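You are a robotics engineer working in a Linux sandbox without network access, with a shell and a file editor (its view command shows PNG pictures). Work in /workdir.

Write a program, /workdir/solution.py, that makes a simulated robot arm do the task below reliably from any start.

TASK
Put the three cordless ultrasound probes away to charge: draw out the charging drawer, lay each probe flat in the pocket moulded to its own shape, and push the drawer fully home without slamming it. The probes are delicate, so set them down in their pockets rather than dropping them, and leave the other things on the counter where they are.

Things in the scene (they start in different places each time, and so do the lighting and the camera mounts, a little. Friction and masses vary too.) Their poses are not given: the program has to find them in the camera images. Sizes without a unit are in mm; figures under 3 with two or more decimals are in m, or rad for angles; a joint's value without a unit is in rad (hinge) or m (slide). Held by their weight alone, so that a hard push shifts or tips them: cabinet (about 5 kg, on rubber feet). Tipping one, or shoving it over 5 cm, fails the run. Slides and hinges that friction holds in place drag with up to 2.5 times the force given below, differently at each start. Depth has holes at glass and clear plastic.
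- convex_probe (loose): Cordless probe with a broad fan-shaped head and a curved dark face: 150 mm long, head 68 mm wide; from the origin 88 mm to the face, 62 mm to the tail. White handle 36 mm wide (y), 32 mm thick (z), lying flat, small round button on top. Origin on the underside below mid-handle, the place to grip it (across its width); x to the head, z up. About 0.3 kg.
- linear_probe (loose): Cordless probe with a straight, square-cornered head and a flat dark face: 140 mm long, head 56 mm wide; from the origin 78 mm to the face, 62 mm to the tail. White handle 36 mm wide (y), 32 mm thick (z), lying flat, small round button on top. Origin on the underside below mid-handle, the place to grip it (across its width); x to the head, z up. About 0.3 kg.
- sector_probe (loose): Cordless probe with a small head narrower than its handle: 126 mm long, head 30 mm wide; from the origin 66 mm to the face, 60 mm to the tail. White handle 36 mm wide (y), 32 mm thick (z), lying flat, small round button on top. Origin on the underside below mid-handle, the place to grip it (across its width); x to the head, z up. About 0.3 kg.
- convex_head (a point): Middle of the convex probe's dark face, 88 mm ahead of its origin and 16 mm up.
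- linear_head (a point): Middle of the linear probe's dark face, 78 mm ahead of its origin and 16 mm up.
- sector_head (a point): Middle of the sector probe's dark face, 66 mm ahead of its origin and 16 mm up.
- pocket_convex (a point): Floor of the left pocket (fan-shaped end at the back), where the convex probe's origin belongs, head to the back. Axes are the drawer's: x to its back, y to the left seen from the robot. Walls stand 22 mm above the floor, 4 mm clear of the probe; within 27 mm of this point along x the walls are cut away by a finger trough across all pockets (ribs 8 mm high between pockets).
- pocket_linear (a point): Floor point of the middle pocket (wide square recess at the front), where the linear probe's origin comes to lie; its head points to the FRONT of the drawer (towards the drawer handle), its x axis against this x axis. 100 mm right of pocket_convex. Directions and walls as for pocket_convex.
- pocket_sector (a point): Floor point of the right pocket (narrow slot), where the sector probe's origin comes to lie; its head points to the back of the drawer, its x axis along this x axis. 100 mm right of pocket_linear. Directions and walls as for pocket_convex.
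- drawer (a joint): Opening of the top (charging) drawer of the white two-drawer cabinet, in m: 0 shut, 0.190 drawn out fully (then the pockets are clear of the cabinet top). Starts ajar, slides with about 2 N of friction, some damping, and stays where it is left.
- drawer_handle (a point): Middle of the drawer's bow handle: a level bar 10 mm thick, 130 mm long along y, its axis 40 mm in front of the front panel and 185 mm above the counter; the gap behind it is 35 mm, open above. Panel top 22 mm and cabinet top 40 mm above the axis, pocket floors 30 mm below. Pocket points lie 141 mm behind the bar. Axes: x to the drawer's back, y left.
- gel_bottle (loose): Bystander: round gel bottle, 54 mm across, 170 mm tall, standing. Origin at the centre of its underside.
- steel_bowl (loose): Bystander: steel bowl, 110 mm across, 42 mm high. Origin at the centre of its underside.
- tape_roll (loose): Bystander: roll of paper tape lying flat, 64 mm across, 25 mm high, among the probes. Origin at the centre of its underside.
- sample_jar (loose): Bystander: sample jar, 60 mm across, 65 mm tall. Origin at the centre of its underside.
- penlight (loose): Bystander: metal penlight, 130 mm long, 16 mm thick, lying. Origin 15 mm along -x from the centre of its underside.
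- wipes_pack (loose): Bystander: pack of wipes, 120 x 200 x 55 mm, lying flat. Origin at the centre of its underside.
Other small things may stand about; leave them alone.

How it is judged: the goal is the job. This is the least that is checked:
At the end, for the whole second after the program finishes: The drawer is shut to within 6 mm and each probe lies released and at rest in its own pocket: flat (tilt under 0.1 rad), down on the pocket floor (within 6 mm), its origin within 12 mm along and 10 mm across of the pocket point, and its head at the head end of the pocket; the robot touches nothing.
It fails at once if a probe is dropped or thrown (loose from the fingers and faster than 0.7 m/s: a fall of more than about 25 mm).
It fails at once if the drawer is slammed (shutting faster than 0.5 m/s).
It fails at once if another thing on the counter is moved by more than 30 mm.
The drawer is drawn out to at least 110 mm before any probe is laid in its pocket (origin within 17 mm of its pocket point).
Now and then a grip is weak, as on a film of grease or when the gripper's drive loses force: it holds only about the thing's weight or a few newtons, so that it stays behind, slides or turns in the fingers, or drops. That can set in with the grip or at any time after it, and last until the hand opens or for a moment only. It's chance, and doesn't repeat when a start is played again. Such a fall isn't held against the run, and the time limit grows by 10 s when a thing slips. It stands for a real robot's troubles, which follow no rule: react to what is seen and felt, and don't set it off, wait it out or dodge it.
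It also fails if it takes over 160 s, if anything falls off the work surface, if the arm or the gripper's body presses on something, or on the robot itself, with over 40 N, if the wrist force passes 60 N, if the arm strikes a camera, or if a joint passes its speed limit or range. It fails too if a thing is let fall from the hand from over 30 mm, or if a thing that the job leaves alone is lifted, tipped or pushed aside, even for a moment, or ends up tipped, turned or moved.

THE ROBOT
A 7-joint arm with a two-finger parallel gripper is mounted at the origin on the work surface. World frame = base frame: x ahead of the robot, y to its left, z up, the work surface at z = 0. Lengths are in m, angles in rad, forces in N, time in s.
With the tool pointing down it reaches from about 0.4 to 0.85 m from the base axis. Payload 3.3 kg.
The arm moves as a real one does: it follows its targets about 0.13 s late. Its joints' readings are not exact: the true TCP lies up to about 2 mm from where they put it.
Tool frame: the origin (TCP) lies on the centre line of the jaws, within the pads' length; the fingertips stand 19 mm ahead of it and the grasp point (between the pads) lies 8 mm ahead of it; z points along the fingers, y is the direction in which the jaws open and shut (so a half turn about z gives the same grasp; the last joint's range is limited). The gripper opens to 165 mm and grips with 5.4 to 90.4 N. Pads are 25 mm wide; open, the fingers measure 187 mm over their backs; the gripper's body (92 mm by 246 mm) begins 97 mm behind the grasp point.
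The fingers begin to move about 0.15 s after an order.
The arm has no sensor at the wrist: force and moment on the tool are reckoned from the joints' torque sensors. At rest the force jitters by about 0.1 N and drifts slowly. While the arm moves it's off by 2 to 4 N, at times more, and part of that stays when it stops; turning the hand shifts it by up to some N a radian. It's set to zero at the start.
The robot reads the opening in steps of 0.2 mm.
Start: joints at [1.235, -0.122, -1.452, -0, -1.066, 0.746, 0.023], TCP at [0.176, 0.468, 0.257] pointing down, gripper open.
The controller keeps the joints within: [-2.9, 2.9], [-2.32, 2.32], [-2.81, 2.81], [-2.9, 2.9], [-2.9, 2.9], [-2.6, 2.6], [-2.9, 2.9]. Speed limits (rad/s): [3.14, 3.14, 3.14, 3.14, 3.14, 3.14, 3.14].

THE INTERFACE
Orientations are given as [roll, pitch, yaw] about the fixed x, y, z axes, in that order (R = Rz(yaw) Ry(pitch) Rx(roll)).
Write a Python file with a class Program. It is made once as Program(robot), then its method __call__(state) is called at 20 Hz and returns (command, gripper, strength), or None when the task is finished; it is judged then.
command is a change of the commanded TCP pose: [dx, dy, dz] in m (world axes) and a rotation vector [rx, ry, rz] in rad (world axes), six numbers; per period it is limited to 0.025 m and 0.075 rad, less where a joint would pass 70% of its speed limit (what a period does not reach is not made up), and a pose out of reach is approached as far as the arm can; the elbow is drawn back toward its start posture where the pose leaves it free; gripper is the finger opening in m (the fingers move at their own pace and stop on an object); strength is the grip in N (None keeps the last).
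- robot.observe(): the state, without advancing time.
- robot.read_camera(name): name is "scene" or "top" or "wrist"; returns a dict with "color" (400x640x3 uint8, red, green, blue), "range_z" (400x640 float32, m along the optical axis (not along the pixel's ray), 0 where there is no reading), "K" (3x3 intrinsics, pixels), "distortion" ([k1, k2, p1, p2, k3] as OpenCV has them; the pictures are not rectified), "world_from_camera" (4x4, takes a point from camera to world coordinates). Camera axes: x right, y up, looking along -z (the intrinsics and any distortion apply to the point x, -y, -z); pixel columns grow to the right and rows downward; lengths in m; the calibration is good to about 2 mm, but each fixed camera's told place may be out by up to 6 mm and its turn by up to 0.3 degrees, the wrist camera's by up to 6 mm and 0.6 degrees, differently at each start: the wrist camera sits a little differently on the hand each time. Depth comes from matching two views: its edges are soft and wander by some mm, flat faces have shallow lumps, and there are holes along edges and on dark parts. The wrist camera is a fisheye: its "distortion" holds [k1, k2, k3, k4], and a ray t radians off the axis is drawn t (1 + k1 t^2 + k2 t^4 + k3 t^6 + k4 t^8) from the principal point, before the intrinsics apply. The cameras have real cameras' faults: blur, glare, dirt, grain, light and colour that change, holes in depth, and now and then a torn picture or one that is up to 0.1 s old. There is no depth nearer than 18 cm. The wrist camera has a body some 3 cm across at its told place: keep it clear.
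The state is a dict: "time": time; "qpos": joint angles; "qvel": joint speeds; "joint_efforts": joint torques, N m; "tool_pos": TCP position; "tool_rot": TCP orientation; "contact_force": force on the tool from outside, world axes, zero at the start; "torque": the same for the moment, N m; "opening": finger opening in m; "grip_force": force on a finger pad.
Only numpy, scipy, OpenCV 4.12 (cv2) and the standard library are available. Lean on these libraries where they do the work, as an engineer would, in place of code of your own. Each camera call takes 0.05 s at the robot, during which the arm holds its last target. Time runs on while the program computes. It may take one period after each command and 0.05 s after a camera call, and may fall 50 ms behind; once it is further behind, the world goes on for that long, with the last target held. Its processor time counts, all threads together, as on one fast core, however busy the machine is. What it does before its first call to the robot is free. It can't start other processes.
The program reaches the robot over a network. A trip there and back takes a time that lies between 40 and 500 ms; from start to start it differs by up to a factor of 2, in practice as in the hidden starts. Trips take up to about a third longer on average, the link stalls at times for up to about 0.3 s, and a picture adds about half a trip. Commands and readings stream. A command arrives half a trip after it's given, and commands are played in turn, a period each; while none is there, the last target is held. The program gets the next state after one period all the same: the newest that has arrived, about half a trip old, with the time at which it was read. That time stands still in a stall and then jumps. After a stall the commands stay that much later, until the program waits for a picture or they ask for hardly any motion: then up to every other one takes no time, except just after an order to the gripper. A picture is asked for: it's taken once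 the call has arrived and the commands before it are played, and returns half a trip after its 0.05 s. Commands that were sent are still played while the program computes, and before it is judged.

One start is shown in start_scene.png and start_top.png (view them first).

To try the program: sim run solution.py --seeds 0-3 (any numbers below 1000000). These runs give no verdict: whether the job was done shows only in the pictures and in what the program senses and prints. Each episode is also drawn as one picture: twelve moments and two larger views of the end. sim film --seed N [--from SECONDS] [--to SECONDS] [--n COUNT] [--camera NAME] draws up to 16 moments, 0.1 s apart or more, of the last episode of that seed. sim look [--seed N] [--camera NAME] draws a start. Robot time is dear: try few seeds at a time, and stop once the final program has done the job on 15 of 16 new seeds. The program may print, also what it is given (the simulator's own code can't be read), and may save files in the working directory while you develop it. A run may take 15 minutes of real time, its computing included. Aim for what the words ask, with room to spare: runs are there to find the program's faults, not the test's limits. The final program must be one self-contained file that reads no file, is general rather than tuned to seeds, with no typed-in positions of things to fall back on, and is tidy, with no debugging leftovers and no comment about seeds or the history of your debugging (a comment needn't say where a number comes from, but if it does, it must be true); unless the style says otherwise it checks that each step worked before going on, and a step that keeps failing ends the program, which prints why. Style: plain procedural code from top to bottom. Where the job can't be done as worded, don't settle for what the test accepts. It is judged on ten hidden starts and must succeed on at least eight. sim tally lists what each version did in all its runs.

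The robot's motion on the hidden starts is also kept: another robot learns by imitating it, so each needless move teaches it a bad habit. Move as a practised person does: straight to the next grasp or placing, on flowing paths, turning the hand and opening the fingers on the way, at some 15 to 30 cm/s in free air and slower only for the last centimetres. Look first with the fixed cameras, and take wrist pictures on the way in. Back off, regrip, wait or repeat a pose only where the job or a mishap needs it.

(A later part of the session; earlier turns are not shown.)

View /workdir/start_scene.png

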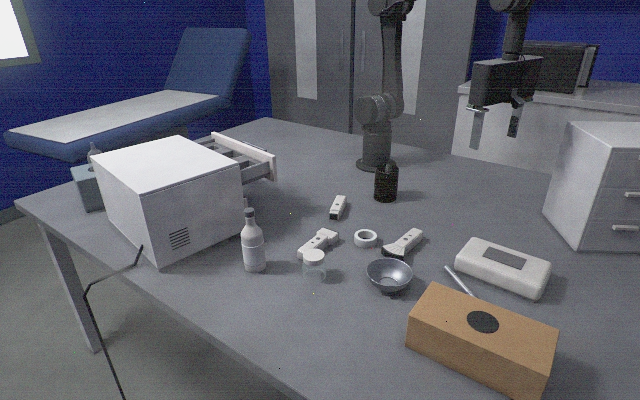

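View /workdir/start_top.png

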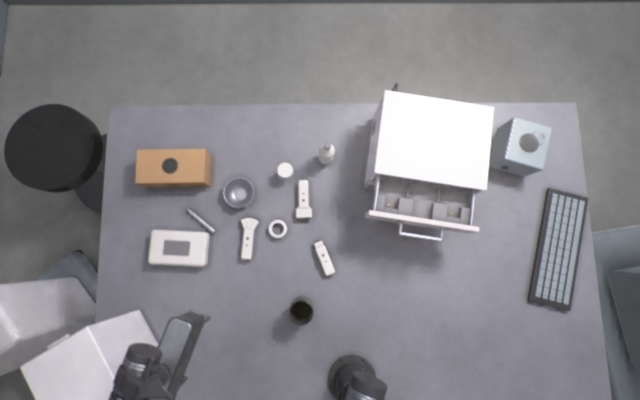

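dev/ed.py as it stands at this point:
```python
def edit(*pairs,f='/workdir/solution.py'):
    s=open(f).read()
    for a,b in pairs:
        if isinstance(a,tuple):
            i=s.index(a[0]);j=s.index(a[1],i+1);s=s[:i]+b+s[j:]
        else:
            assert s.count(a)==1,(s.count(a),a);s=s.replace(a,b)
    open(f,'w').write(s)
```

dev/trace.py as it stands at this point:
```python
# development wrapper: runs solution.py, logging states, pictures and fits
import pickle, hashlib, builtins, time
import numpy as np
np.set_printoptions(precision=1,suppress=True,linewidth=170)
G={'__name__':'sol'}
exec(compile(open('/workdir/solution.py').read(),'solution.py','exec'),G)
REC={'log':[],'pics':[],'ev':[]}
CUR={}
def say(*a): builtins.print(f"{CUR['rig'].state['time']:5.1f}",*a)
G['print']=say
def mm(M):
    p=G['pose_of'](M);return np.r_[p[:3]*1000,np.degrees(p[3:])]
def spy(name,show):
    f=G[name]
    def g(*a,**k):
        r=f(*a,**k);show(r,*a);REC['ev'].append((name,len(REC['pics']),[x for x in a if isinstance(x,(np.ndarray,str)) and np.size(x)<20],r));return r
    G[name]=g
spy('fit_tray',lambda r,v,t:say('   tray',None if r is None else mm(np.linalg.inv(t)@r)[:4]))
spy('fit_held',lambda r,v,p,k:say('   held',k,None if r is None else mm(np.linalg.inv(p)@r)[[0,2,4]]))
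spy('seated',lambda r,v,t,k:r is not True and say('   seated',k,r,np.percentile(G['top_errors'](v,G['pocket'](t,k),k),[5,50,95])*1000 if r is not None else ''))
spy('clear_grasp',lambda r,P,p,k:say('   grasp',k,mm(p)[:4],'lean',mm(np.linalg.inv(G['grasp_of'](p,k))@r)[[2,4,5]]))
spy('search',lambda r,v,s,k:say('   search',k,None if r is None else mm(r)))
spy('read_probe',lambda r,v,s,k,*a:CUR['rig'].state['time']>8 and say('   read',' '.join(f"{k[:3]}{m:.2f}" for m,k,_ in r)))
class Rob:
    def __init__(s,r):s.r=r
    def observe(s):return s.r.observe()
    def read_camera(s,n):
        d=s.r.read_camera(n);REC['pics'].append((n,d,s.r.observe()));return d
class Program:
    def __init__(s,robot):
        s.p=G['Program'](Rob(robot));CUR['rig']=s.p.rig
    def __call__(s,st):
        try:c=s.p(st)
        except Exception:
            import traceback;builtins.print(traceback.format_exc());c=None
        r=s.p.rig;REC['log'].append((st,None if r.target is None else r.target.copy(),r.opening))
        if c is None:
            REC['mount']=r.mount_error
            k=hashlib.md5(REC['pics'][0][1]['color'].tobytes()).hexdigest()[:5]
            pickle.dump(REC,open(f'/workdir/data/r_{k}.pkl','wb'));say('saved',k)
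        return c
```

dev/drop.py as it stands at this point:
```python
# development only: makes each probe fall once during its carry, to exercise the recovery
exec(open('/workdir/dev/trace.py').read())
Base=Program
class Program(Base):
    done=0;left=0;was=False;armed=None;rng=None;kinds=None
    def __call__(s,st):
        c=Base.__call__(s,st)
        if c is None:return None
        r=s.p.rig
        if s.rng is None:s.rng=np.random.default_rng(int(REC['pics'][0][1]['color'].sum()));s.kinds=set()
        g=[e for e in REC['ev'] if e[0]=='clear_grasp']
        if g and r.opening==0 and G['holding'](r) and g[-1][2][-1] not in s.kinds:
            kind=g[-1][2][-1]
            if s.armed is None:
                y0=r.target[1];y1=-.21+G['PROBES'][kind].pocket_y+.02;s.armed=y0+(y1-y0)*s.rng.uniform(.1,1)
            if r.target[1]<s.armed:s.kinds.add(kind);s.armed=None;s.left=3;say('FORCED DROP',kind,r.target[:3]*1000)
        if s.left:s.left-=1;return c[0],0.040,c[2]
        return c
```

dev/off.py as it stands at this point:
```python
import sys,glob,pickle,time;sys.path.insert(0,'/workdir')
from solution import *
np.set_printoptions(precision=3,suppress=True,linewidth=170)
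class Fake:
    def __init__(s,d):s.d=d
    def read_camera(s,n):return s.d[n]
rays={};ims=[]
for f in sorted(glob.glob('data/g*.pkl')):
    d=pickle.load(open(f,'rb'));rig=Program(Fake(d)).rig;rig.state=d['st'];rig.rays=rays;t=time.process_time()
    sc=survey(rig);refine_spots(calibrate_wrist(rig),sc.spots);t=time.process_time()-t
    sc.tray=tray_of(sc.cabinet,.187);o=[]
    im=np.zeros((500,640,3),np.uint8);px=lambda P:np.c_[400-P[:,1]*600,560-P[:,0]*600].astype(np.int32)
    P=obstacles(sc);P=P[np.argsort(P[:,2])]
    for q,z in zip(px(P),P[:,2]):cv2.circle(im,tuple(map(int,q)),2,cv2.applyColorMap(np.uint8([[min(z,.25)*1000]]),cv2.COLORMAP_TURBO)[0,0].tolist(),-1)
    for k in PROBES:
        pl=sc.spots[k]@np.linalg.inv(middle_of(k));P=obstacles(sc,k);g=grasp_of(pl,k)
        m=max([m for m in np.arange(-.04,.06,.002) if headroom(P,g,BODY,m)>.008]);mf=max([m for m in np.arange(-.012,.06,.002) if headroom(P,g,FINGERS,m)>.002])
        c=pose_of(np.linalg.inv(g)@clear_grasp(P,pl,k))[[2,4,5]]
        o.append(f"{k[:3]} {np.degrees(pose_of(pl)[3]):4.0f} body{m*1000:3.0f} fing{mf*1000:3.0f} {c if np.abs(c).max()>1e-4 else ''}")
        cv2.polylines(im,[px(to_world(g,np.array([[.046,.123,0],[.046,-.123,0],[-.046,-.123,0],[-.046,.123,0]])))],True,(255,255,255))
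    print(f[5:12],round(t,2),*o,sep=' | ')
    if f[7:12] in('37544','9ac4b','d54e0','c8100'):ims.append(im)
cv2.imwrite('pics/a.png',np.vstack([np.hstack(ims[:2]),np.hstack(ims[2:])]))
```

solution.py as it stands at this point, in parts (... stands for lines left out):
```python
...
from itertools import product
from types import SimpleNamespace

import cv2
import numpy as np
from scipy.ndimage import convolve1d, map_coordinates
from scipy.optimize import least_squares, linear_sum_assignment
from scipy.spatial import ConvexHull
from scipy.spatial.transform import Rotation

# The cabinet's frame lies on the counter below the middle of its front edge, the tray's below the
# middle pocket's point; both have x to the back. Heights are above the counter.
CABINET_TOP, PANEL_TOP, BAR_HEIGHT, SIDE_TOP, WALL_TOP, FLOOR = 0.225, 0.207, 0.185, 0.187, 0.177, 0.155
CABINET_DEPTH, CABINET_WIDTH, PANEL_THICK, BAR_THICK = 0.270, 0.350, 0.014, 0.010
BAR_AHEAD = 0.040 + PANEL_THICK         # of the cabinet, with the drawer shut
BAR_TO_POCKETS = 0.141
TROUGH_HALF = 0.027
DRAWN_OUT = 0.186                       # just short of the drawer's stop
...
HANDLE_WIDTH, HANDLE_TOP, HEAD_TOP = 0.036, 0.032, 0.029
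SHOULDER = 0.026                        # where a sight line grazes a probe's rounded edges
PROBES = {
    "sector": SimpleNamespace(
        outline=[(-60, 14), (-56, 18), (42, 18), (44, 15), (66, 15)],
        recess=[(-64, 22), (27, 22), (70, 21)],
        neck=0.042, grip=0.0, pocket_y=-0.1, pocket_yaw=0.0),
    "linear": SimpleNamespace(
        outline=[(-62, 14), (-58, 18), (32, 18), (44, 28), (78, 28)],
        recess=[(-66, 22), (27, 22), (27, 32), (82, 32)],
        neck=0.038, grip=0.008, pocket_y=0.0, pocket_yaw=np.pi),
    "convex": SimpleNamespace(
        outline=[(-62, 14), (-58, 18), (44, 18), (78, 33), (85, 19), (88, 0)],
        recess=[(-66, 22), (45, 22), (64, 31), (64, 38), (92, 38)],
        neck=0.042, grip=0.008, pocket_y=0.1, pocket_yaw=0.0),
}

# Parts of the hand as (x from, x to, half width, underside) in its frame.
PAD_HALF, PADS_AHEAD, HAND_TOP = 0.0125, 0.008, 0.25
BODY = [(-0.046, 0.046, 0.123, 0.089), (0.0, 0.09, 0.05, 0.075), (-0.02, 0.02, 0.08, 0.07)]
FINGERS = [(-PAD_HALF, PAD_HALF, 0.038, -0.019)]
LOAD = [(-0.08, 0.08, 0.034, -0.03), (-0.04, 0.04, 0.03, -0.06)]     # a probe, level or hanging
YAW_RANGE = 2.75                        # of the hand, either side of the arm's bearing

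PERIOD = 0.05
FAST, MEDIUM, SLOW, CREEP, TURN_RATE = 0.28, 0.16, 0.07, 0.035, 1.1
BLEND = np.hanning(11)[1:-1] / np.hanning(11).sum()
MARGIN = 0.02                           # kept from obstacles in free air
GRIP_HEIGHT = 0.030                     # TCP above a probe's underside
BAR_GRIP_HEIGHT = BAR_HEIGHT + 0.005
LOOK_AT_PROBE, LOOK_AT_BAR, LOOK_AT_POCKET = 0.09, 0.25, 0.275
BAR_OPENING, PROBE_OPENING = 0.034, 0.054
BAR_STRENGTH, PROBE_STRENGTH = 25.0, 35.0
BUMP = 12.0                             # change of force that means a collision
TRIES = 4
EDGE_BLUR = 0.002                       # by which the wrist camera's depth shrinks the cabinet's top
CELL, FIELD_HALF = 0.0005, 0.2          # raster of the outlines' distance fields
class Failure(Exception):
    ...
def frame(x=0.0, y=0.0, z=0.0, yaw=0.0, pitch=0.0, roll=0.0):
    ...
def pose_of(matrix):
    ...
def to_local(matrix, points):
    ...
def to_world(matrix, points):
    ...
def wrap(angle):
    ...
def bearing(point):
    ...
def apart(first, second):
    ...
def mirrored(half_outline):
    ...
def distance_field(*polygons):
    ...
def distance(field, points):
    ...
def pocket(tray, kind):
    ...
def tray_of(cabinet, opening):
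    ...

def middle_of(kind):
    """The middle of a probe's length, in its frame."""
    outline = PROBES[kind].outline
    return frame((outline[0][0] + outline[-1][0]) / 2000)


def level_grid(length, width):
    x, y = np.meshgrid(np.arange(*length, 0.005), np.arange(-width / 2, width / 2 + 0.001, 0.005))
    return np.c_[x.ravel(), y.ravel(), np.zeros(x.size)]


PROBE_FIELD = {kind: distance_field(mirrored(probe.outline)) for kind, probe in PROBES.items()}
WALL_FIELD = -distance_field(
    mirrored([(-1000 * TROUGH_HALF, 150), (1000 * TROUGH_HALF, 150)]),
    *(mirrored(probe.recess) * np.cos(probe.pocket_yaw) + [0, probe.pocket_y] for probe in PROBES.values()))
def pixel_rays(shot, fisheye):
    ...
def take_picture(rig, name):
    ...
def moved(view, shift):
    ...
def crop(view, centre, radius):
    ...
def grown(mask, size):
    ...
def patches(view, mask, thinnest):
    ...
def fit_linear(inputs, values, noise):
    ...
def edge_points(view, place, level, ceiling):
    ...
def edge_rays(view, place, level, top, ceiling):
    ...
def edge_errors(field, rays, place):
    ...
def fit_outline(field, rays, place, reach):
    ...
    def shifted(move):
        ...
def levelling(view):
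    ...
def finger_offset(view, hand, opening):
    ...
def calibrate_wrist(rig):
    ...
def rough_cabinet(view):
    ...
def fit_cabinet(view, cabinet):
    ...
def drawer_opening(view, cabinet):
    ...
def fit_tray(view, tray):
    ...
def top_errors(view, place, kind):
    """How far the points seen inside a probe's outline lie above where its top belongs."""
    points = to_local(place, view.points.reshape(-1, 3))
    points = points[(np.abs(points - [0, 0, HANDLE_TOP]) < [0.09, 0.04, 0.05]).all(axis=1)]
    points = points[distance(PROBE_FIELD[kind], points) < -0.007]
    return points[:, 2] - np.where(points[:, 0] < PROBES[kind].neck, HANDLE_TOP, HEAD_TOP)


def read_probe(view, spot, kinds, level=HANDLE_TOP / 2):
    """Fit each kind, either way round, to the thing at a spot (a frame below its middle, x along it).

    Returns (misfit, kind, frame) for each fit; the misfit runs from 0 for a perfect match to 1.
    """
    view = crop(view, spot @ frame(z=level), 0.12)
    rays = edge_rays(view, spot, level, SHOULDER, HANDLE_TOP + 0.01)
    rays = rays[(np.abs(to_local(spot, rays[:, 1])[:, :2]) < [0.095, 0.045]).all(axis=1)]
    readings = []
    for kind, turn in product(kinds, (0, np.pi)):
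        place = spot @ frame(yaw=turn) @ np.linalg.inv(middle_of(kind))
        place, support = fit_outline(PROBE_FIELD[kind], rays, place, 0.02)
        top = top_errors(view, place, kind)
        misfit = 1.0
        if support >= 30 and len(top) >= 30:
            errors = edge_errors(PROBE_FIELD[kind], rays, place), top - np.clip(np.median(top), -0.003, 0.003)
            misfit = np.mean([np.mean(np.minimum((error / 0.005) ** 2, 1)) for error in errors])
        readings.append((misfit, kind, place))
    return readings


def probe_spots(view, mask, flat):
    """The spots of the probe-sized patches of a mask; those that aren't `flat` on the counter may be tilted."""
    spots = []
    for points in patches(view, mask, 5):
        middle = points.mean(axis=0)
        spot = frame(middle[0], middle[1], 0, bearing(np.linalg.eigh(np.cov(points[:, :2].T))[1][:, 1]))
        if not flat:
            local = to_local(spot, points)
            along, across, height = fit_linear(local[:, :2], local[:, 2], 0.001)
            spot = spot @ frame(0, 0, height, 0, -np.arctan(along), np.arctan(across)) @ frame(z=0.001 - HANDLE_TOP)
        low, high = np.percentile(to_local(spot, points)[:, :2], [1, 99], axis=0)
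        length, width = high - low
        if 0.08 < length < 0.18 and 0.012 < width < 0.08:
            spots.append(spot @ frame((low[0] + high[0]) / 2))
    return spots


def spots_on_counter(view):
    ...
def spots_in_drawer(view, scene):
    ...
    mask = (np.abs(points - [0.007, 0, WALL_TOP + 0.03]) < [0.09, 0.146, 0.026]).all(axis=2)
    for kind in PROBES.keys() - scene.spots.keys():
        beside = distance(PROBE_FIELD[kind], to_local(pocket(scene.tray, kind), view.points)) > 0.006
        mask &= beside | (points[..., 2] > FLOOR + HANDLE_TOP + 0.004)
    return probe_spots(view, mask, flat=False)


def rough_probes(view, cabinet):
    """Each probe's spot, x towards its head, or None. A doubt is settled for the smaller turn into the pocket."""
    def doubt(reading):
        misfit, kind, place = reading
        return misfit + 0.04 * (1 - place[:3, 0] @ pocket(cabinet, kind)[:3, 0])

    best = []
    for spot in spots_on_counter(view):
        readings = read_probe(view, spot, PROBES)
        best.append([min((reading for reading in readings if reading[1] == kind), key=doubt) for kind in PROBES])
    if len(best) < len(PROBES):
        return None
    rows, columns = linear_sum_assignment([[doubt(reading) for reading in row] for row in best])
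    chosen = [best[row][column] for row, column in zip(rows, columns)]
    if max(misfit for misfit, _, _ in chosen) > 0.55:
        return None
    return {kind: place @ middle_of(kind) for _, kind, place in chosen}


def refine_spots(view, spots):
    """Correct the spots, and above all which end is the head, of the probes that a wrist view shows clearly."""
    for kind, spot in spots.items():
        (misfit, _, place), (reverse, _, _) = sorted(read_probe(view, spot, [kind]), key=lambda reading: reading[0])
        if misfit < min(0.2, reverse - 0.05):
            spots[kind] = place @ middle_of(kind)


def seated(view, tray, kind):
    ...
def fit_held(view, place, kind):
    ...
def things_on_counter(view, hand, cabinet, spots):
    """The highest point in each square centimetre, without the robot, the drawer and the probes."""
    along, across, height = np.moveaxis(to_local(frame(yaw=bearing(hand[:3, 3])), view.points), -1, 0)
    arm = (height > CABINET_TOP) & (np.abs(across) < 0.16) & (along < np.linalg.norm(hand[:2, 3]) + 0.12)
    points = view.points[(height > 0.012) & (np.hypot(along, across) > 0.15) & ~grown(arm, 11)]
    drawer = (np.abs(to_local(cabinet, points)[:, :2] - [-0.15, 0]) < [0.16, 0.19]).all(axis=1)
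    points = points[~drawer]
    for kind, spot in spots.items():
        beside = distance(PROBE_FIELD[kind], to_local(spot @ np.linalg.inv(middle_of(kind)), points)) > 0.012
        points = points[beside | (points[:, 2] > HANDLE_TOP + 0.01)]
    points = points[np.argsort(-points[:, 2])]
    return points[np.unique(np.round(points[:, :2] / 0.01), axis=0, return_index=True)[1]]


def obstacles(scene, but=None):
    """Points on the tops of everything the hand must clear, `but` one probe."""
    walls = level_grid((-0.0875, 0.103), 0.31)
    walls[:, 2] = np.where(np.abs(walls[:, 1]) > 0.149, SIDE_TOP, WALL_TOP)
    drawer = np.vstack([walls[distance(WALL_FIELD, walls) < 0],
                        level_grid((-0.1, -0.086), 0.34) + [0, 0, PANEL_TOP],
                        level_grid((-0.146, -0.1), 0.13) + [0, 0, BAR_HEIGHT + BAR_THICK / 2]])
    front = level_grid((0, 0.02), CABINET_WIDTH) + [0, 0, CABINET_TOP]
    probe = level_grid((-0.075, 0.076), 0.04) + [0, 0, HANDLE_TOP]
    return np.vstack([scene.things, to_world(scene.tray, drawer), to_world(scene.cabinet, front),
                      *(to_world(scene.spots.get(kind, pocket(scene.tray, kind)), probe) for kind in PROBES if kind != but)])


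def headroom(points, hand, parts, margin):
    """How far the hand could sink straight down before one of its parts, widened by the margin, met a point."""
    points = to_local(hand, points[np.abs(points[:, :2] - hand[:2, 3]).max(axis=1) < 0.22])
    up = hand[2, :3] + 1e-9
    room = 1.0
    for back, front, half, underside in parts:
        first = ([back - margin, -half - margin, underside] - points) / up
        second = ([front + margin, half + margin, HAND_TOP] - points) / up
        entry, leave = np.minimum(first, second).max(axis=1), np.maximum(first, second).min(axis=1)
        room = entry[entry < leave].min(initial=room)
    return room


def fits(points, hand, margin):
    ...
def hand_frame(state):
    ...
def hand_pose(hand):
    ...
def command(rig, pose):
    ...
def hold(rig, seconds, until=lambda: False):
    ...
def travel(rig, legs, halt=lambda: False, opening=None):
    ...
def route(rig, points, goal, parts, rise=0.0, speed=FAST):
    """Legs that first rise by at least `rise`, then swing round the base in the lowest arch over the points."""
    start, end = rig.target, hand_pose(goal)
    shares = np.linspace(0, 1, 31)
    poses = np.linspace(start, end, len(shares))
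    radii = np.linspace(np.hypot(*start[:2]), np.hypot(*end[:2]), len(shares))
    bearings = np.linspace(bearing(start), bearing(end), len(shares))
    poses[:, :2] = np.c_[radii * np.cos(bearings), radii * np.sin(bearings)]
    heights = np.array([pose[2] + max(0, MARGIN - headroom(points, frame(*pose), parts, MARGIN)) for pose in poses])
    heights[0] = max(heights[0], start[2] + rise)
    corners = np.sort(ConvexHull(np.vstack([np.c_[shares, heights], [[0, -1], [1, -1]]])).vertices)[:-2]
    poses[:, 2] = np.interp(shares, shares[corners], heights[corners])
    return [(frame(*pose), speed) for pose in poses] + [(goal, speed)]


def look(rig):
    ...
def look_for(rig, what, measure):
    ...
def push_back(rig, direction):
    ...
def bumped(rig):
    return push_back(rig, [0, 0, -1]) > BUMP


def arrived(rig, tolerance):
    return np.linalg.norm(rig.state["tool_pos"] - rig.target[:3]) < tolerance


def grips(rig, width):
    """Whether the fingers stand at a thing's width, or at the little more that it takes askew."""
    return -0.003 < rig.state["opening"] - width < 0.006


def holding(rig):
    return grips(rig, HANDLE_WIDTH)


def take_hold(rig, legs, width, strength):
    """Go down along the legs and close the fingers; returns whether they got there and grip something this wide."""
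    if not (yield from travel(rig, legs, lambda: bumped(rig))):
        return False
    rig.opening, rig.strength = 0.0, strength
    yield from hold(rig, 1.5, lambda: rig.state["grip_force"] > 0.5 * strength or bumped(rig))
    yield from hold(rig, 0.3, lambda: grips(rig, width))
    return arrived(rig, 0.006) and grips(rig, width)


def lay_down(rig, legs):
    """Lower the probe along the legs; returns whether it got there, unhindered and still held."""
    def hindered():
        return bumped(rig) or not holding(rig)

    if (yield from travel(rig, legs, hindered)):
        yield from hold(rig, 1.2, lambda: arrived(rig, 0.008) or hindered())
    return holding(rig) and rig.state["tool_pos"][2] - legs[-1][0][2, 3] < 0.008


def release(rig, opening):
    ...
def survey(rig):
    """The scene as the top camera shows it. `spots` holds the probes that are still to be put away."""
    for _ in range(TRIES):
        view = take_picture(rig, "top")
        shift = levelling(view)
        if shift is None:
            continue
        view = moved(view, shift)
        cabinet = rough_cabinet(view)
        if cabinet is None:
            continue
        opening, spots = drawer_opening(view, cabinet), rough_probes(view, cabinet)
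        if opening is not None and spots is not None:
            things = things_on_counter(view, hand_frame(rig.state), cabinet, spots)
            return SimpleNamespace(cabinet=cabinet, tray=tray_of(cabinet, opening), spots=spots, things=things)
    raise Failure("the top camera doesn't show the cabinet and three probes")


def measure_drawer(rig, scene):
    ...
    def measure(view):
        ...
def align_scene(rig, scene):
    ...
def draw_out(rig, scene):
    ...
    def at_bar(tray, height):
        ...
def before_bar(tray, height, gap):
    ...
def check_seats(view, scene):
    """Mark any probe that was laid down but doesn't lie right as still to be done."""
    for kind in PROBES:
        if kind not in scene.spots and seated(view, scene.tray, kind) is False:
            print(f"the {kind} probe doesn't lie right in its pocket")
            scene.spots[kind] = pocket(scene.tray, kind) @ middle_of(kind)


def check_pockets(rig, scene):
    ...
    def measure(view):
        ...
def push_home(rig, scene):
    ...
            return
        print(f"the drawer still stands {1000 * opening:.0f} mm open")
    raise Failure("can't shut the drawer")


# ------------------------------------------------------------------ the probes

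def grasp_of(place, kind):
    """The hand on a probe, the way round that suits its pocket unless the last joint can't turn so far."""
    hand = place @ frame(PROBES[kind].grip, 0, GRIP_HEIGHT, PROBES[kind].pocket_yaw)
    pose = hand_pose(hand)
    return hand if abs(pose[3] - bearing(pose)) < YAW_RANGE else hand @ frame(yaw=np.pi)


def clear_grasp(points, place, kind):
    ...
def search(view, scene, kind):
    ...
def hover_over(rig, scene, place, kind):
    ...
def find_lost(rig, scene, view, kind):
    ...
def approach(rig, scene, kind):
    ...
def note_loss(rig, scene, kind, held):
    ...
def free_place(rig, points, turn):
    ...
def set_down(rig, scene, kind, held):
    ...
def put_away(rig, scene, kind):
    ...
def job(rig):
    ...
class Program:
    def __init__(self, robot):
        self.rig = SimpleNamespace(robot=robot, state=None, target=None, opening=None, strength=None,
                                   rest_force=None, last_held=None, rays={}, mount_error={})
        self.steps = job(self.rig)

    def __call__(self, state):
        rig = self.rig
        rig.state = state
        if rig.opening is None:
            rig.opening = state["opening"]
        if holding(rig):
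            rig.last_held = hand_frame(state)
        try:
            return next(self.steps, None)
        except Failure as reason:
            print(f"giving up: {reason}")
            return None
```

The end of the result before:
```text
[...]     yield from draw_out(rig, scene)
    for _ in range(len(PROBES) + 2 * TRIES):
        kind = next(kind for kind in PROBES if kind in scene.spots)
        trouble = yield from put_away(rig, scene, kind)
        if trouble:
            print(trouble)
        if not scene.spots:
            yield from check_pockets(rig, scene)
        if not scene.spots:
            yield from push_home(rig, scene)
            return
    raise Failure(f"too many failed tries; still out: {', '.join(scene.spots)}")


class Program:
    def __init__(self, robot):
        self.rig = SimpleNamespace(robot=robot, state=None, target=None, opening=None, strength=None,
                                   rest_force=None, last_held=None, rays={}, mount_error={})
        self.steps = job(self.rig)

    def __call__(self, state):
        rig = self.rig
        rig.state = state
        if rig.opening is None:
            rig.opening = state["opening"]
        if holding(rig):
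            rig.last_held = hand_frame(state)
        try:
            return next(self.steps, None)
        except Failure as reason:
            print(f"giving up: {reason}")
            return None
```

```bash
cd /workdir; cp solution.py dev/v2.py; cat > dev/e4.py <<'E'
from ed import edit
edit(
("import ConvexHull","import ConvexHull, cKDTree"),
("YAW_RANGE = 2.75 ","NEAREST = 0.42                          # to the base that paths lead the hand\nYAW_RANGE = 2.75 "),
("def level_grid(",'''def probe_at(spot, kind):
    """The frame of a probe at a spot. A spot is a frame below the middle of a thing, with x along it."""
    return spot @ np.linalg.inv(middle_of(kind))


def level_grid('''),
(("def read_probe(","    view = crop(view, spot"),'''def read_probe(view, spot, kinds):
    """Fit each kind, either way round, to the thing at a spot.

    Returns (misfit, kind, frame) for each fit, the best first; the misfit runs from 0 for a perfect match to 1.
    """
    level = HANDLE_TOP / 2 if spot[2, 3] < FLOOR / 2 else WALL_TOP - FLOOR + 0.002
'''),
("place = spot @ frame(yaw=turn) @ np.linalg.inv(middle_of(kind))","place = probe_at(spot @ frame(yaw=turn), kind)"),
("    return readings\n","    return sorted(readings, key=lambda reading: reading[0])\n"),
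("sorted(read_probe(view, spot, [kind]), key=lambda reading: reading[0])","read_probe(view, spot, [kind])"),
("to_local(spot @ np.linalg.inv(middle_of(kind)), points)","to_local(probe_at(spot, kind), points)"),
(("def probe_spots(","def rough_probes("),'''def probe_spots(view, mask, may_tilt):
    """The spots of the probe-sized patches of a mask; they lie flat on the counter unless they `may_tilt`."""
    spots = []
    for points in patches(view, mask, 5):
        middle = points.mean(axis=0)
        spot = frame(middle[0], middle[1], 0, bearing(np.linalg.eigh(np.cov(points[:, :2].T))[1][:, 1]))
        if may_tilt:
            local = to_local(spot, points)
            along, across, height = fit_linear(local[:, :2], local[:, 2], 0.001)
            if height > HANDLE_TOP + 0.006 or abs(along) > 0.08:
                spot = spot @ frame(0, 0, height, 0, -np.arctan(along), np.arctan(across)) @ frame(z=-HANDLE_TOP)
        low, high = np.percentile(to_local(spot, points)[:, :2], [1, 99], axis=0)
        length, width = high - low
        if 0.08 < length < 0.18 and 0.012 < width < 0.08 and spot[2, 2] > 0.6:
            spots.append(spot @ frame((low[0] + high[0]) / 2))
    return spots


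def search(view, scene, kind):
    """The spot of a strayed probe, among what stands out on the counter or in the drawer and wasn't there before."""
    heights = view.points[..., 2]
    mask = (heights > SHOULDER) & (heights < 0.075)
    old = cKDTree(scene.things[scene.things[:, 2] > SHOULDER, :2])
    mask[mask] = old.query(view.points[mask][:, :2])[0] > 0.012
    mask |= (np.abs(to_local(scene.tray, view.points) - [0.007, 0, WALL_TOP + 0.03]) < [0.09, 0.146, 0.026]).all(axis=2)
    for other in PROBES.keys() - scene.lost:
        points = to_local(whereabouts(scene, other), view.points[mask])
        mask[mask] = (distance(PROBE_FIELD[other], points) > 0.005) | (np.abs(points[:, 2] - 0.016) > 0.021)
    readings = [read_probe(view, spot, [kind])[0] for spot in probe_spots(view, mask, may_tilt=True)]
    misfit, _, place = min(readings, key=lambda reading: reading[0], default=(1, kind, None))
    return place @ middle_of(kind) if misfit < MISFIT else None


def whereabouts(scene, kind):
    return probe_at(scene.spots[kind], kind) if kind in scene.spots else pocket(scene.tray, kind)


'''),
("    for spot in spots_on_counter(view):\n        readings = read_probe(view, spot, PROBES)","    for spot in probe_spots(view, np.abs(view.points[..., 2] - HEAD_TOP) < 0.009, may_tilt=False):\n        readings = read_probe(view, spot, PROBES)"),
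("    chosen = [best[row][column] for row, column in zip(rows, columns)]","    chosen = [best[row][column] for column, row in sorted(zip(columns, rows))]"),
("TRIES = 4\n","MISFIT = 0.33                           # above which a thing in a wrist view isn't taken for a probe\nTRIES = 4\n"),
(("    probe = level_grid((-0.075","def headroom"),'''    probe = level_grid((-0.06, 0.081), 0.04) + [0, 0, HANDLE_TOP]
    probes = [to_world(whereabouts(scene, kind), probe) for kind in PROBES if kind != but]
    return np.vstack([scene.things, to_world(scene.tray, drawer), to_world(scene.cabinet, front), *probes])


'''),
("then swing round the base in the lowest arch over the points.","then lead clear of the base in the lowest arch over the points."),
(("    radii = np.linspace(np.hypot","    heights = np.array"),'''    radii = np.linalg.norm(poses[:, :2], axis=1)
    bulge = max(0, min(NEAREST, radii[0], radii[-1]) - radii.min()) * np.sin(np.pi * shares)
    poses[:, :2] *= (1 + bulge / radii)[:, None]
'''),
(("def grips(","def lay_down("),'''def holding(rig):
    """Whether the closed fingers still stand about where they met the thing."""
    return rig.opening == 0 and rig.state["opening"] > 0.75 * rig.held_width


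def take_hold(rig, legs, width, strength):
    """Go down along the legs and close the fingers; returns whether they got there and grip something this wide."""
    def grips():
        return abs(rig.state["opening"] - width) < 0.22 * width

    if not (yield from travel(rig, legs, lambda: bumped(rig))):
        return False
    rig.opening, rig.strength, rig.held_width = 0.0, strength, width
    yield from hold(rig, 1.5, lambda: rig.state["grip_force"] > 0.5 * strength or bumped(rig))
    yield from hold(rig, 0.3, grips)
    return arrived(rig, 0.006) and grips()


'''),
('''    """The scene as the top camera shows it. `spots` holds the probes that are still to be put away."""''',
'''    """The scene as the top camera shows it.

    `spots` holds the probes still to be put away, in turn. Of those, `lost` names the ones whose spot
    is only a guess, and `met` the ones whose kind has been confirmed from close by.
    """'''),
("SimpleNamespace(cabinet=cabinet, tray=tray_of(cabinet, opening), spots=spots, things=things)","SimpleNamespace(cabinet=cabinet, tray=tray_of(cabinet, opening), things=things,\n                                   spots=spots, lost=set(), met=set())"),
("            scene.spots[kind] = pocket(scene.tray, kind) @ middle_of(kind)\n","            scene.spots = {kind: pocket(scene.tray, kind) @ middle_of(kind), **scene.spots}\n            scene.lost.add(kind)\n"),
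(("def grasp_of(","class Program"),'''def plain_grip(kind):
    """The upright hand in a probe's frame, the way round that suits its pocket."""
    return frame(PROBES[kind].grip, 0, GRIP_HEIGHT, PROBES[kind].pocket_yaw)


def grasp_of(place, kind):
    """The hand in the plain grip on a probe, or half a turn from it if the last joint can't turn so far."""
    hand = place @ plain_grip(kind)
    pose = hand_pose(hand)
    return hand if abs(pose[3] - bearing(pose)) < YAW_RANGE else hand @ frame(yaw=np.pi)


def suits_pocket(points, tray, kind, held):
    """Whether a probe whose frame in the hand is `held` can be laid in its pocket like that."""
    hand = pocket(tray, kind) @ np.linalg.inv(held)
    lean = np.abs(pose_of(np.linalg.inv(tray) @ hand)[3:])
    return (lean < [1.0, 0.6, 0.4]).all() and fits(points, hand, 0.005)


def clear_grasp(points, tray, place, kind):
    """The grasp nearest the plain one that keeps the hand off the points, or None.

    Leaning along the probe is preferred to leaning across it, a narrow margin comes next, and last
    comes a grasp that has to be changed on the counter before the probe can go into its pocket.
    """
    points = np.vstack([points, level_grid((-0.15, 0.15), 0.3)[::2] + [place[0, 3], place[1, 3], 0]])
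    plain = grasp_of(place, kind)
    changes = product((0, 0.005, 0.01), (0, -0.025, 0.025), (0, -0.15, 0.15, -0.3, 0.3, -0.45, 0.45, -0.7, 0.7),
                      (0, 0.1, -0.1, 0.2, -0.2, 0.35, -0.35, 0.5, -0.5))
    terms = ((0, 0.012, True), (0.5, 0.005, True), (2.0, 0.005, False))
    options = sorted(product(changes, terms), key=lambda option: np.abs(option[0]) @ [30, 20, 1, 3] + option[1][0])
    for (lift, slide, pitch, roll), (_, margin, direct) in options:
        hand = plain @ frame(slide, 0, lift - PADS_AHEAD, 0, pitch, roll) @ frame(z=PADS_AHEAD)
        if fits(points, hand, margin) and (not direct or suits_pocket(points, tray, kind, np.linalg.inv(hand) @ place)):
            return hand
    return None


def find_lost(rig, scene, kind):
    """Look round for a lost probe and note its spot, or strike it off if it lies in its pocket."""
    x, y, z = scene.spots[kind][:3, 3]
    lookouts = [frame(x, y, LOOK_AT_POCKET, bearing((x, y))) @ frame(-0.05, 0.12),
                scene.tray @ frame(-BAR_TO_POCKETS, CABINET_WIDTH, LOOK_AT_POCKET),
                before_bar(scene.tray, LOOK_AT_POCKET, -0.03)]
    for lookout in lookouts if z < FLOOR / 2 else lookouts[::-1]:
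        yield from travel(rig, route(rig, obstacles(scene), lookout, BODY + FINGERS))
        view = yield from look(rig)
        if lookout is lookouts[-1]:
            tray = fit_tray(view, scene.tray)
            scene.tray = scene.tray if tray is None else tray
            if seated(view, scene.tray, kind):
                del scene.spots[kind]
                break
        spot = search(view, scene, kind)
        if spot is not None:
            scene.spots[kind] = spot
            break
    else:
        raise Failure(f"can't find the {kind} probe on the counter or in the drawer")
    scene.lost.remove(kind)


def approach(rig, scene, kind):
    """Bring the open hand over a probe and look at it. Returns what kind it is and its frame, None if it's not there."""
    spot, points = scene.spots[kind], obstacles(scene)
    x, y, z, yaw, _, _ = hand_pose(grasp_of(probe_at(spot, kind), kind))
    hover = frame(x, y, z + LOOK_AT_PROBE, yaw)
    hover[2, 3] += max(0, MARGIN - headroom(points, hover, BODY + FINGERS, MARGIN))
    yield from travel(rig, route(rig, points, hover, BODY + FINGERS), opening=PROBE_OPENING)
    view = yield from look(rig)

    readings = read_probe(view, spot, [kind] if kind in scene.met else scene.spots.keys() - scene.met)
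    misfit, seen, place = min(readings, key=lambda reading: reading[0] + 0.04 * (reading[1] != kind))
    if misfit > MISFIT:
        return kind, None
    if seen != kind:
        scene.spots[kind] = scene.spots[seen] @ frame(yaw=PROBES[seen].pocket_yaw - PROBES[kind].pocket_yaw)
    scene.spots[seen] = place @ middle_of(seen)
    scene.met.add(seen)
    return seen, place


def let_go(rig, scene, kind, held):
    """Open the hand, and expect the probe below where the fingers last had it; after a fall that is only a guess."""
    x, y, z, yaw, _, _ = pose_of(rig.last_held @ held @ middle_of(kind))
    over_drawer = z > FLOOR / 2 and (np.abs(to_local(scene.tray, np.array([x, y, 0]))[:2]) < [0.11, 0.16]).all()
    scene.spots[kind] = frame(x, y, WALL_TOP if over_drawer else 0, yaw)
    if z > 0.04:
        scene.lost.add(kind)
    yield from release(rig, PROBE_OPENING)


def free_place(rig, points, grip, turn):
    """The hand's frame at the nearest place where a probe, in this grip and so turned, can be laid on the counter."""
    first = bearing(rig.target) - 0.1
    hands = [frame(yaw=angle) @ frame(radius, 0, 0, turn) @ grip
             for angle, radius in product(first + np.arange(0, 1.4, 0.05), np.arange(0.44, 0.66, 0.02))]
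    for margin, hand in product((0.04, 0.025, 0.012), hands):
        if headroom(points, hand, BODY + FINGERS + LOAD[:1], margin) > 0:
            return hand
    raise Failure("there is no room on the counter to take a new grip")


def set_down(rig, scene, kind, held):
    """Lay a badly held probe on the counter. If it hangs, the hand sinks in an arc about its low end to swing it flat."""
    points = obstacles(scene, but=kind)
    head_end = np.sign(held[0, 0])
    low_end = -head_end * np.sign(held[2, 0]) if abs(held[2, 0]) > 0.7 else 0
    grip = plain_grip(kind) if low_end else np.linalg.inv(held)
    wrong_way = head_end != np.cos(PROBES[kind].pocket_yaw)
    hand = free_place(rig, points, grip, PROBES[kind].pocket_yaw + wrong_way * np.pi / 2)
    arc = [frame(z=0.07 * np.sin(angle)) @ hand @ frame(low_end * 0.075 * (1 - np.cos(angle)))
           for angle in np.linspace(np.pi / 2, 0, 9)]
    if (yield from travel(rig, route(rig, points, arc[0], BODY + FINGERS + LOAD, rise=0.03), lambda: not holding(rig))):
        yield from hold(rig, 1.0, lambda: arrived(rig, 0.02))
        rig.rest_force = np.array(rig.state["contact_force"])
        yield from lay_down(rig, [(step, SLOW) for step in arc[1:]])
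    yield from let_go(rig, scene, kind, np.linalg.inv(grip))


def carry(rig, points, goal):
    """Lift the probe and take it to a goal. A grip that is felt to weaken as the lift begins ends the lift."""
    start = frame(*rig.target)

    def failing():
        weak = rig.state["grip_force"] < 0.7 * PROBE_STRENGTH and rig.target[2] < start[2, 3] + 0.05
        return weak or not holding(rig)

    if (yield from travel(rig, route(rig, points, goal, BODY + FINGERS + LOAD, rise=0.05), failing)):
        return True
    yield from hold(rig, 1.2, lambda: not holding(rig) or arrived(rig, 0.003) and not rig.state["qvel"].max() > 0.02)
    if holding(rig):
        yield from lay_down(rig, [(start, SLOW)])
    return False


def put_away(rig, scene, kind):
    """One try at a probe. Returns what went wrong, or None once it is in its pocket."""
    if kind in scene.lost:
        yield from find_lost(rig, scene, kind)
        if kind not in scene.spots:
            print(f"{kind} probe lies in its pocket")
            return None
    kind, place = yield from approach(rig, scene, kind)
    if place is None:
        scene.lost.add(kind)
        return f"the {kind} probe isn't where it was expected"

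    points = obstacles(scene, but=kind)
    hand = clear_grasp(points, scene.tray, place, kind)
    if hand is None:
        scene.spots[kind] = scene.spots.pop(kind)
        return f"there is no room for the hand at the {kind} probe"
    legs = route(rig, points, frame(z=0.04) @ hand, BODY, speed=MEDIUM) + [(frame(z=0.015) @ hand, MEDIUM), (hand, SLOW)]
    if not (yield from take_hold(rig, legs, HANDLE_WIDTH, PROBE_STRENGTH)):
        yield from release(rig, PROBE_OPENING)
        return f"missed the grip on the {kind} probe"
    if rig.state["opening"] < HANDLE_WIDTH - 0.002:
        yield from release(rig, PROBE_OPENING)
        raise Failure(f"the {kind} probe lies on its side")
    held = np.linalg.inv(hand) @ place
    if rig.state["opening"] < HANDLE_WIDTH + 0.0004:        # the jaws have squared the probe up
        held = frame(z=-PADS_AHEAD, roll=np.arcsin(held[1, 2])) @ frame(z=PADS_AHEAD) @ held
    if not suits_pocket(points, scene.tray, kind, held):
        yield from set_down(rig, scene, kind, held)
        return f"had to move the {kind} probe to get a good grip on it"

    hover = frame(z=LOOK_AT_POCKET - FLOOR - GRIP_HEIGHT) @ pocket(scene.tray, kind) @ np.linalg.inv(held)
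    carried = yield from carry(rig, points, hover)
    if carried:
        scene.tray, view = yield from look_for(rig, "the pockets", lambda view: fit_tray(view, scene.tray))
        check_seats(view, scene)
    if not (carried and holding(rig)):
        yield from let_go(rig, scene, kind, held)
        return f"the grip on the {kind} probe gave way"

    place = fit_held(view, view.hand @ held, kind)
    if place is None:
        yield from set_down(rig, scene, kind, np.linalg.inv(plain_grip(kind)) @ frame(pitch=1.2))
        return f"the {kind} probe swung down in the fingers"
    held = np.linalg.inv(view.hand) @ place
    if not suits_pocket(obstacles(scene, but=kind), scene.tray, kind, held):
        yield from set_down(rig, scene, kind, held)
        return f"the {kind} probe shifted too far in the fingers"

    hand = pocket(scene.tray, kind) @ np.linalg.inv(held)
    if (yield from lay_down(rig, [(frame(z=0.055) @ hand, MEDIUM), (frame(z=0.028) @ hand, MEDIUM), (hand, CREEP)])):
        yield from release(rig, PROBE_OPENING)
        del scene.spots[kind]
        print(f"{kind} probe laid in its pocket")
        return None
    if holding(rig):
        yield from set_down(rig, scene, kind, held)
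    else:
        yield from let_go(rig, scene, kind, held)
    return f"the {kind} probe didn't go into its pocket"


# ------------------------------------------------------------------ the job

def job(rig):
    rig.target, rig.opening = hand_pose(hand_frame(rig.state)), rig.state["opening"]
    scene = survey(rig)
    refine_spots(calibrate_wrist(rig), scene.spots)
    yield from draw_out(rig, scene)
    tries = dict.fromkeys(PROBES, 0)
    while scene.spots:
        kind = next(iter(scene.spots))
        tries[kind] += 1
        if tries[kind] > PROBE_TRIES:
            raise Failure(f"the {kind} probe is still not in its pocket after {PROBE_TRIES} tries")
        trouble = yield from put_away(rig, scene, kind)
        if trouble:
            print(trouble)
        if not scene.spots:
            yield from check_pockets(rig, scene)
    yield from push_home(rig, scene)


'''),
("TRIES = 4\n","TRIES, PROBE_TRIES = 4, 6\n"),
("rest_force=None, last_held=None,","rest_force=None, held_width=None, last_held=None,"),
('''        if rig.opening is None:
            rig.opening = state["opening"]
''',""),
('''lambda: not holding(rig) or arrived(rig, 0.003) and not rig.state["qvel"].max() > 0.02)''','''lambda: not holding(rig) or arrived(rig, 0.002))'''),
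)
edit(("lambda r,P,p,k:say('   grasp',k,mm(p)[:4],'lean',mm(np.linalg.inv(G['grasp_of'](p,k))@r)[[2,4,5]])","lambda r,P,t,p,k:say('   grasp',k,mm(p),'lean',None if r is None else mm(np.linalg.inv(G['grasp_of'](p,k))@r)[[0,2,4,5]])"),f='/workdir/dev/trace.py')
edit(("clear_grasp(P,pl,k)","clear_grasp(P,sc.tray,pl,k)"),f='/workdir/dev/off.py')
E
python3 dev/e4.py && OMP_NUM_THREADS=1 python3 dev/off.py && sim run dev/trace.py --seeds 12-19 | grep -v -e ' tray ' -e 'drawn, pic' -e printed
```

```text
g0.pkl | 0.32 | sec    3 body 34 fing 58  | lin -161 body 58 fing 58  | con   49 body 58 fing 58 
g1.pkl | 0.3 | sec   -8 body 58 fing 36  | lin -171 body 58 fing 44  | con   34 body 28 fing 58 
g2.pkl | 0.27 | sec   -6 body 58 fing 54  | lin -129 body 58 fing 52  | con   56 body 36 fing 58 
g3.pkl | 0.34 | sec   61 body 58 fing 58  | lin -120 body 28 fing 58  | con   31 body 10 fing 58 [-0.    0.15 -0.  ]
g_047aa | 0.32 | sec   74 body 28 fing 40  | lin -162 body 24 fing 58  | con   62 body 58 fing 34 
g_05a3d | 0.26 | sec   28 body 58 fing 32  | lin  165 body 46 fing 30  | con   64 body 46 fing 58 
g_1064a | 0.32 | sec  -18 body 58 fing 58  | lin  160 body 36 fing 58  | con   44 body 58 fing 48 
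g_1db8c | 0.3 | sec    8 body 58 fing 28  | lin  157 body 58 fing 34  | con  -18 body 50 fing 38 
g_2117c | 0.32 | sec   27 body 58 fing 30  | lin -131 body 20 fing 58  | con   69 body 22 fing 58 
g_37544 | 0.26 | sec   15 body 12 fing 58  | lin -162 body -4 fing 58 [-0.   0.  -0.2] | con  -18 body 58 fing 40 
g_389b6 | 0.27 | sec   62 body 58 fing 52  | lin -132 body 58 fing 58  | con   56 body 52 fing 58 
g_6f366 | 0.28 | sec   17 body 46 fing 58  | lin -158 body 22 fing 58  | con    0 body 58 fing 50 
g_9ac4b | 0.25 | sec   75 body 58 fing 56  | lin -176 body-30 fing 42 [-0.001 -0.45  -0.1  ] | con   56 body 34 fing 54 
g_c8100 | 0.34 | sec   77 body 58 fing 58  | lin -114 body 24 fing 58  | con   11 body 58 fing 58 
g_d54e0 | 0.33 | sec   -1 body 58 fing 44  | lin -140 body 32 fing 58  | con   23 body 42 fing 58 
g_df301 | 0.28 | sec   41 body 58 fing 58  | lin -139 body 30 fing 58  | con   70 body 50 fing 46 
seed 12: ran (49.55 s, 0.93 s of it while the program computed)
  peaks (forces smoothed over 0.04 s; joint_speed as a share of its limit): {'wrist_N': 9.56, 'joint_speed': 0.37}
      9.2 drawer drawn out to 184 mm
     12.9    read sec0.03 sec0.14 con0.27 con0.27 lin0.30 lin0.31
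     12.9    grasp sector [479.8 355.8   0.   26.    0.    0. ] lean [0. 0. 0. 0.]
     18.9    held sector [-0.6 -0.1  0.8]
     20.8 sector probe laid in its pocket
     24.1    read lin0.04 con0.13 lin0.23 con0.30
     24.1    grasp linear [ 462.4   89.7    0.  -130.4    0.     0. ] lean [0. 0. 0. 0.]
     29.1    held linear [ 0.  -0.1 -0.1]
     31.2 linear probe laid in its pocket
     34.2    read con0.02 con0.32
     34.2    grasp convex [649.2 154.8   0.   69.5   0.    0. ] lean [0. 0. 0. 0.]
     39.2    held convex [-0.1  1.3  0.2]
     41.3 convex probe laid in its pocket
     48.0 drawer shut, gap seen 1.0 mm
     48.0 saved 2117c
seed 13: ran (53.73 s, 0.85 s of it while the program computed)
  peaks (forces smoothed over 0.04 s; joint_speed as a share of its limit): {'wrist_N': 12.93, 'joint_speed': 0.36}
     10.5 drawer drawn out to 183 mm
     14.4    read sec0.05 sec0.17 con0.25 lin0.30 con0.30 lin0.33
     14.4    grasp sector [452.6 392.4   0.   28.    0.    0. ] lean [0. 0. 0. 0.]
     20.7    held sector [-0.3 -0.6  0.8]
     23.0 sector probe laid in its pocket
     26.6    read lin0.04 con0.16 lin0.26 con0.32
     26.6    grasp linear [651.3 144.7   0.  164.8   0.    0. ] lean [0. 0. 0. 0.]
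     31.9    held linear [ 0.   2.  -0.1]
     34.1 linear probe laid in its pocket
     37.3    read con0.03 con0.37
     37.3    grasp convex [464.  106.8   0.   66.    0.    0. ] lean [0. 0. 0. 0.]
     42.7    held convex [ 0.2 -4.5 -0.6]
     44.9 convex probe laid in its pocket
     52.1 drawer shut, gap seen 0.6 mm
     52.1 saved 05a3d
seed 14: ran (54.71 s, 0.91 s of it while the program computed)
  peaks (forces smoothed over 0.04 s; joint_speed as a share of its limit): {'wrist_N': 9.28, 'joint_speed': 0.44}
     10.4 drawer drawn out to 184 mm
     14.3    read sec0.03 sec0.16 con0.26 con0.29 lin0.30 lin0.33
     14.3    grasp sector [467.9 370.9   0.   -0.2   0.    0. ] lean [0. 0. 0. 0.]
     21.1    held sector [-0.3  0.1  0.8]
     23.4 sector probe laid in its pocket
     26.9    read lin0.02 con0.13 lin0.29 con0.34
     26.9    grasp linear [ 444.2  113.     0.  -139.8    0.     0. ] lean [-0.  0.  0.  0.]
     32.6    held linear [ 0.   0.7 -0.1]
     34.9 linear probe laid in its pocket
     38.2    read con0.03 con0.38
     38.2    grasp convex [630.5 167.9   0.   23.1   0.    0. ] lean [0. 0. 0. 0.]
     43.5    held convex [-0.   1.2  0.1]
     45.8 convex probe laid in its pocket
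     53.1 drawer shut, gap seen 0.6 mm
     53.1 saved d54e0
seed 15: ran (60.92 s, 1.04 s of it while the program computed)
  peaks (forces smoothed over 0.04 s; joint_speed as a share of its limit): {'wrist_N': 13.19, 'joint_speed': 0.24}
      9.6 drawer drawn out to 184 mm
     12.7    read sec0.02 sec0.16 con0.28 lin0.31 lin0.33 con0.36
     12.7    grasp sector [455.8 118.4   0.   74.3   0.    0. ] lean [0. 0. 0. 0.]
     18.3    held sector [-0.3 -0.4  0.7]
     20.4 sector probe laid in its pocket
     23.8    read lin0.02 con0.13 lin0.24 con0.31
     23.8    grasp linear [ 644.2  150.8    0.  -114.2    0.     0. ] lean [0. 0. 0. 0.]
     28.9    held linear [ 0.1  0.6 -0.1]
     30.8 linear probe laid in its pocket
     34.9    read con0.01 con0.32
     34.9    grasp convex [449.3 386.9   0.   10.5   0.    0. ] lean [0. 0. 0. 0.]
     38.9 the grip on the convex probe gave way
     40.5    read con0.01 con0.32
     40.5    grasp convex [449.6 387.9   0.   10.8   0.    0. ] lean [0. 0. 0. 0.]
     43.2 the grip on the convex probe gave way
     44.9    read con0.02 con0.35
     44.9    grasp convex [449.6 388.1   0.   10.9   0.    0. ] lean [0. 0. 0. 0.]
     50.4    held convex [-0.  -0.1  0.1]
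     52.5 convex probe laid in its pocket
     59.4 drawer shut, gap seen 0.8 mm
     59.4 saved c8100
seed 16: ran (53.98 s, 0.93 s of it while the program computed)
  peaks (forces smoothed over 0.04 s; joint_speed as a share of its limit): {'wrist_N': 10.36, 'joint_speed': 0.41}
     10.3 drawer drawn out to 185 mm
     13.4    read sec0.04 sec0.16 lin0.30 con0.32 lin0.36 con0.39
     13.4    grasp sector [417.7 120.    0.   41.7   0.    0. ] lean [0. 0. 0. 0.]
     19.4    held sector [-0.3  0.   0.8]
     21.6 sector probe laid in its pocket
     25.1    read lin0.03 con0.13 lin0.26 con0.32
     25.1    grasp linear [642.  140.2   0.  172.2   0.    0. ] lean [0. 0. 0. 0.]
     30.8    held linear [ 0.1  0.7 -0.1]
     33.1 linear probe laid in its pocket
     37.1    read con0.02 con0.36
     37.1    grasp convex [466.2 399.3   0.  -18.6   0.    0. ] lean [0. 0. 0. 0.]
     43.0    held convex [-0.1  0.8  0.4]
     45.2 convex probe laid in its pocket
     52.4 drawer shut, gap seen 0.7 mm
     52.4 saved 114b2
seed 17: ran (54.44 s, 1.04 s of it while the program computed)
  peaks (forces smoothed over 0.04 s; joint_speed as a share of its limit): {'wrist_N': 10.3, 'joint_speed': 0.45}
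      9.5 drawer drawn out to 184 mm
     12.3    read sec0.04 sec0.12 con0.26 lin0.27 con0.38 lin0.38
     12.3    grasp sector [435.9  97.5   0.   32.4   0.    0. ] lean [0. 0. 0. 0.]
     15.3 the grip on the sector probe gave way
     16.8    read sec0.04 sec0.14
     16.8    grasp sector [433.4 100.7   0.   32.6   0.    0. ] lean [0. 0. 0. 0.]
     22.2    held sector [-0.3 -0.1  0.8]
     24.3 sector probe laid in its pocket
     28.4    read lin0.02 con0.12 lin0.20 con0.27
     28.4    grasp linear [481.2 392.6   0.  165.3   0.    0. ] lean [0. 0. 0. 0.]
     34.3    held linear [ 0.1  0.8 -0.3]
     36.4 linear probe laid in its pocket
     39.2    read con0.03 con0.32
     39.2    grasp convex [602.8 144.    0.   48.4   0.    0. ] lean [0. 0. 0. 0.]
     43.9    held convex [-0.1  0.8  0.3]
     46.1 convex probe laid in its pocket
     52.9 drawer shut, gap seen 1.0 mm
     52.9 saved d1803
seed 18: ran (53.43 s, 0.96 s of it while the program computed)
  peaks (forces smoothed over 0.04 s; joint_speed as a share of its limit): {'wrist_N': 12.48, 'joint_speed': 0.3}
      9.1 drawer drawn out to 184 mm
     12.1    read sec0.02 sec0.18 con0.24 lin0.27 con0.30 lin0.35
     12.1    grasp sector [607.  146.2   0.   47.7   0.    0. ] lean [0. 0. 0. 0.]
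     17.4    held sector [-0.3 -0.1  0.8]
     19.5 sector probe laid in its pocket
     22.7    read lin0.03 con0.14 lin0.27 con0.33
     22.7    grasp linear [ 444.8  107.6    0.  -114.9    0.     0. ] lean [-0.  0.  0.  0.]
     27.7    held linear [ 0.   0.4 -0.1]
     29.7 linear probe laid in its pocket
     33.5    read con0.02 con0.35
     33.5    grasp convex [476.2 399.    0.   23.2   0.    0. ] lean [0. 0. 0. 0.]
     36.1 the grip on the convex probe gave way
     37.7    read con0.03 con0.34
     37.7    grasp convex [475.6 399.8   0.   22.1   0.    0. ] lean [0. 0. 0. 0.]
     43.1    held convex [-0.1  0.3  0.2]
     45.3 convex probe laid in its pocket
     51.9 drawer shut, gap seen 0.5 mm
     51.9 saved 0ac5f
seed 19: ran (49.76 s, 0.95 s of it while the program computed)
  peaks (forces smoothed over 0.04 s; joint_speed as a share of its limit): {'wrist_N': 11.06, 'joint_speed': 0.39}
      9.3 drawer drawn out to 184 mm
     12.6    read sec0.03 sec0.14 con0.31 lin0.32 lin0.37 con0.39
     12.6    grasp sector [647.3 177.1   0.   19.2   0.    0. ] lean [-0.  0.  0.  0.]
     18.1    held sector [-0.2  1.5  0.5]
     20.2 sector probe laid in its pocket
     23.3    read lin0.02 con0.14 lin0.24 con0.31
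     23.3    grasp linear [ 452.7  114.8    0.  -163.3    0.     0. ] lean [ -0.   -0.2   0.  -11.5]
     28.5    held linear [ 0.1  0.6 -0.2]
     30.6 linear probe laid in its pocket
     34.2    read con0.03 con0.33
     34.2    grasp convex [462.1 387.5   0.    6.8   0.    0. ] lean [0. 0. 0. 0.]
     39.5    held convex [-1.6 -2.2  4.2]
     41.5 convex probe laid in its pocket
     48.2 drawer shut, gap seen 0.7 mm
     48.2 saved e43b5
8 run
```

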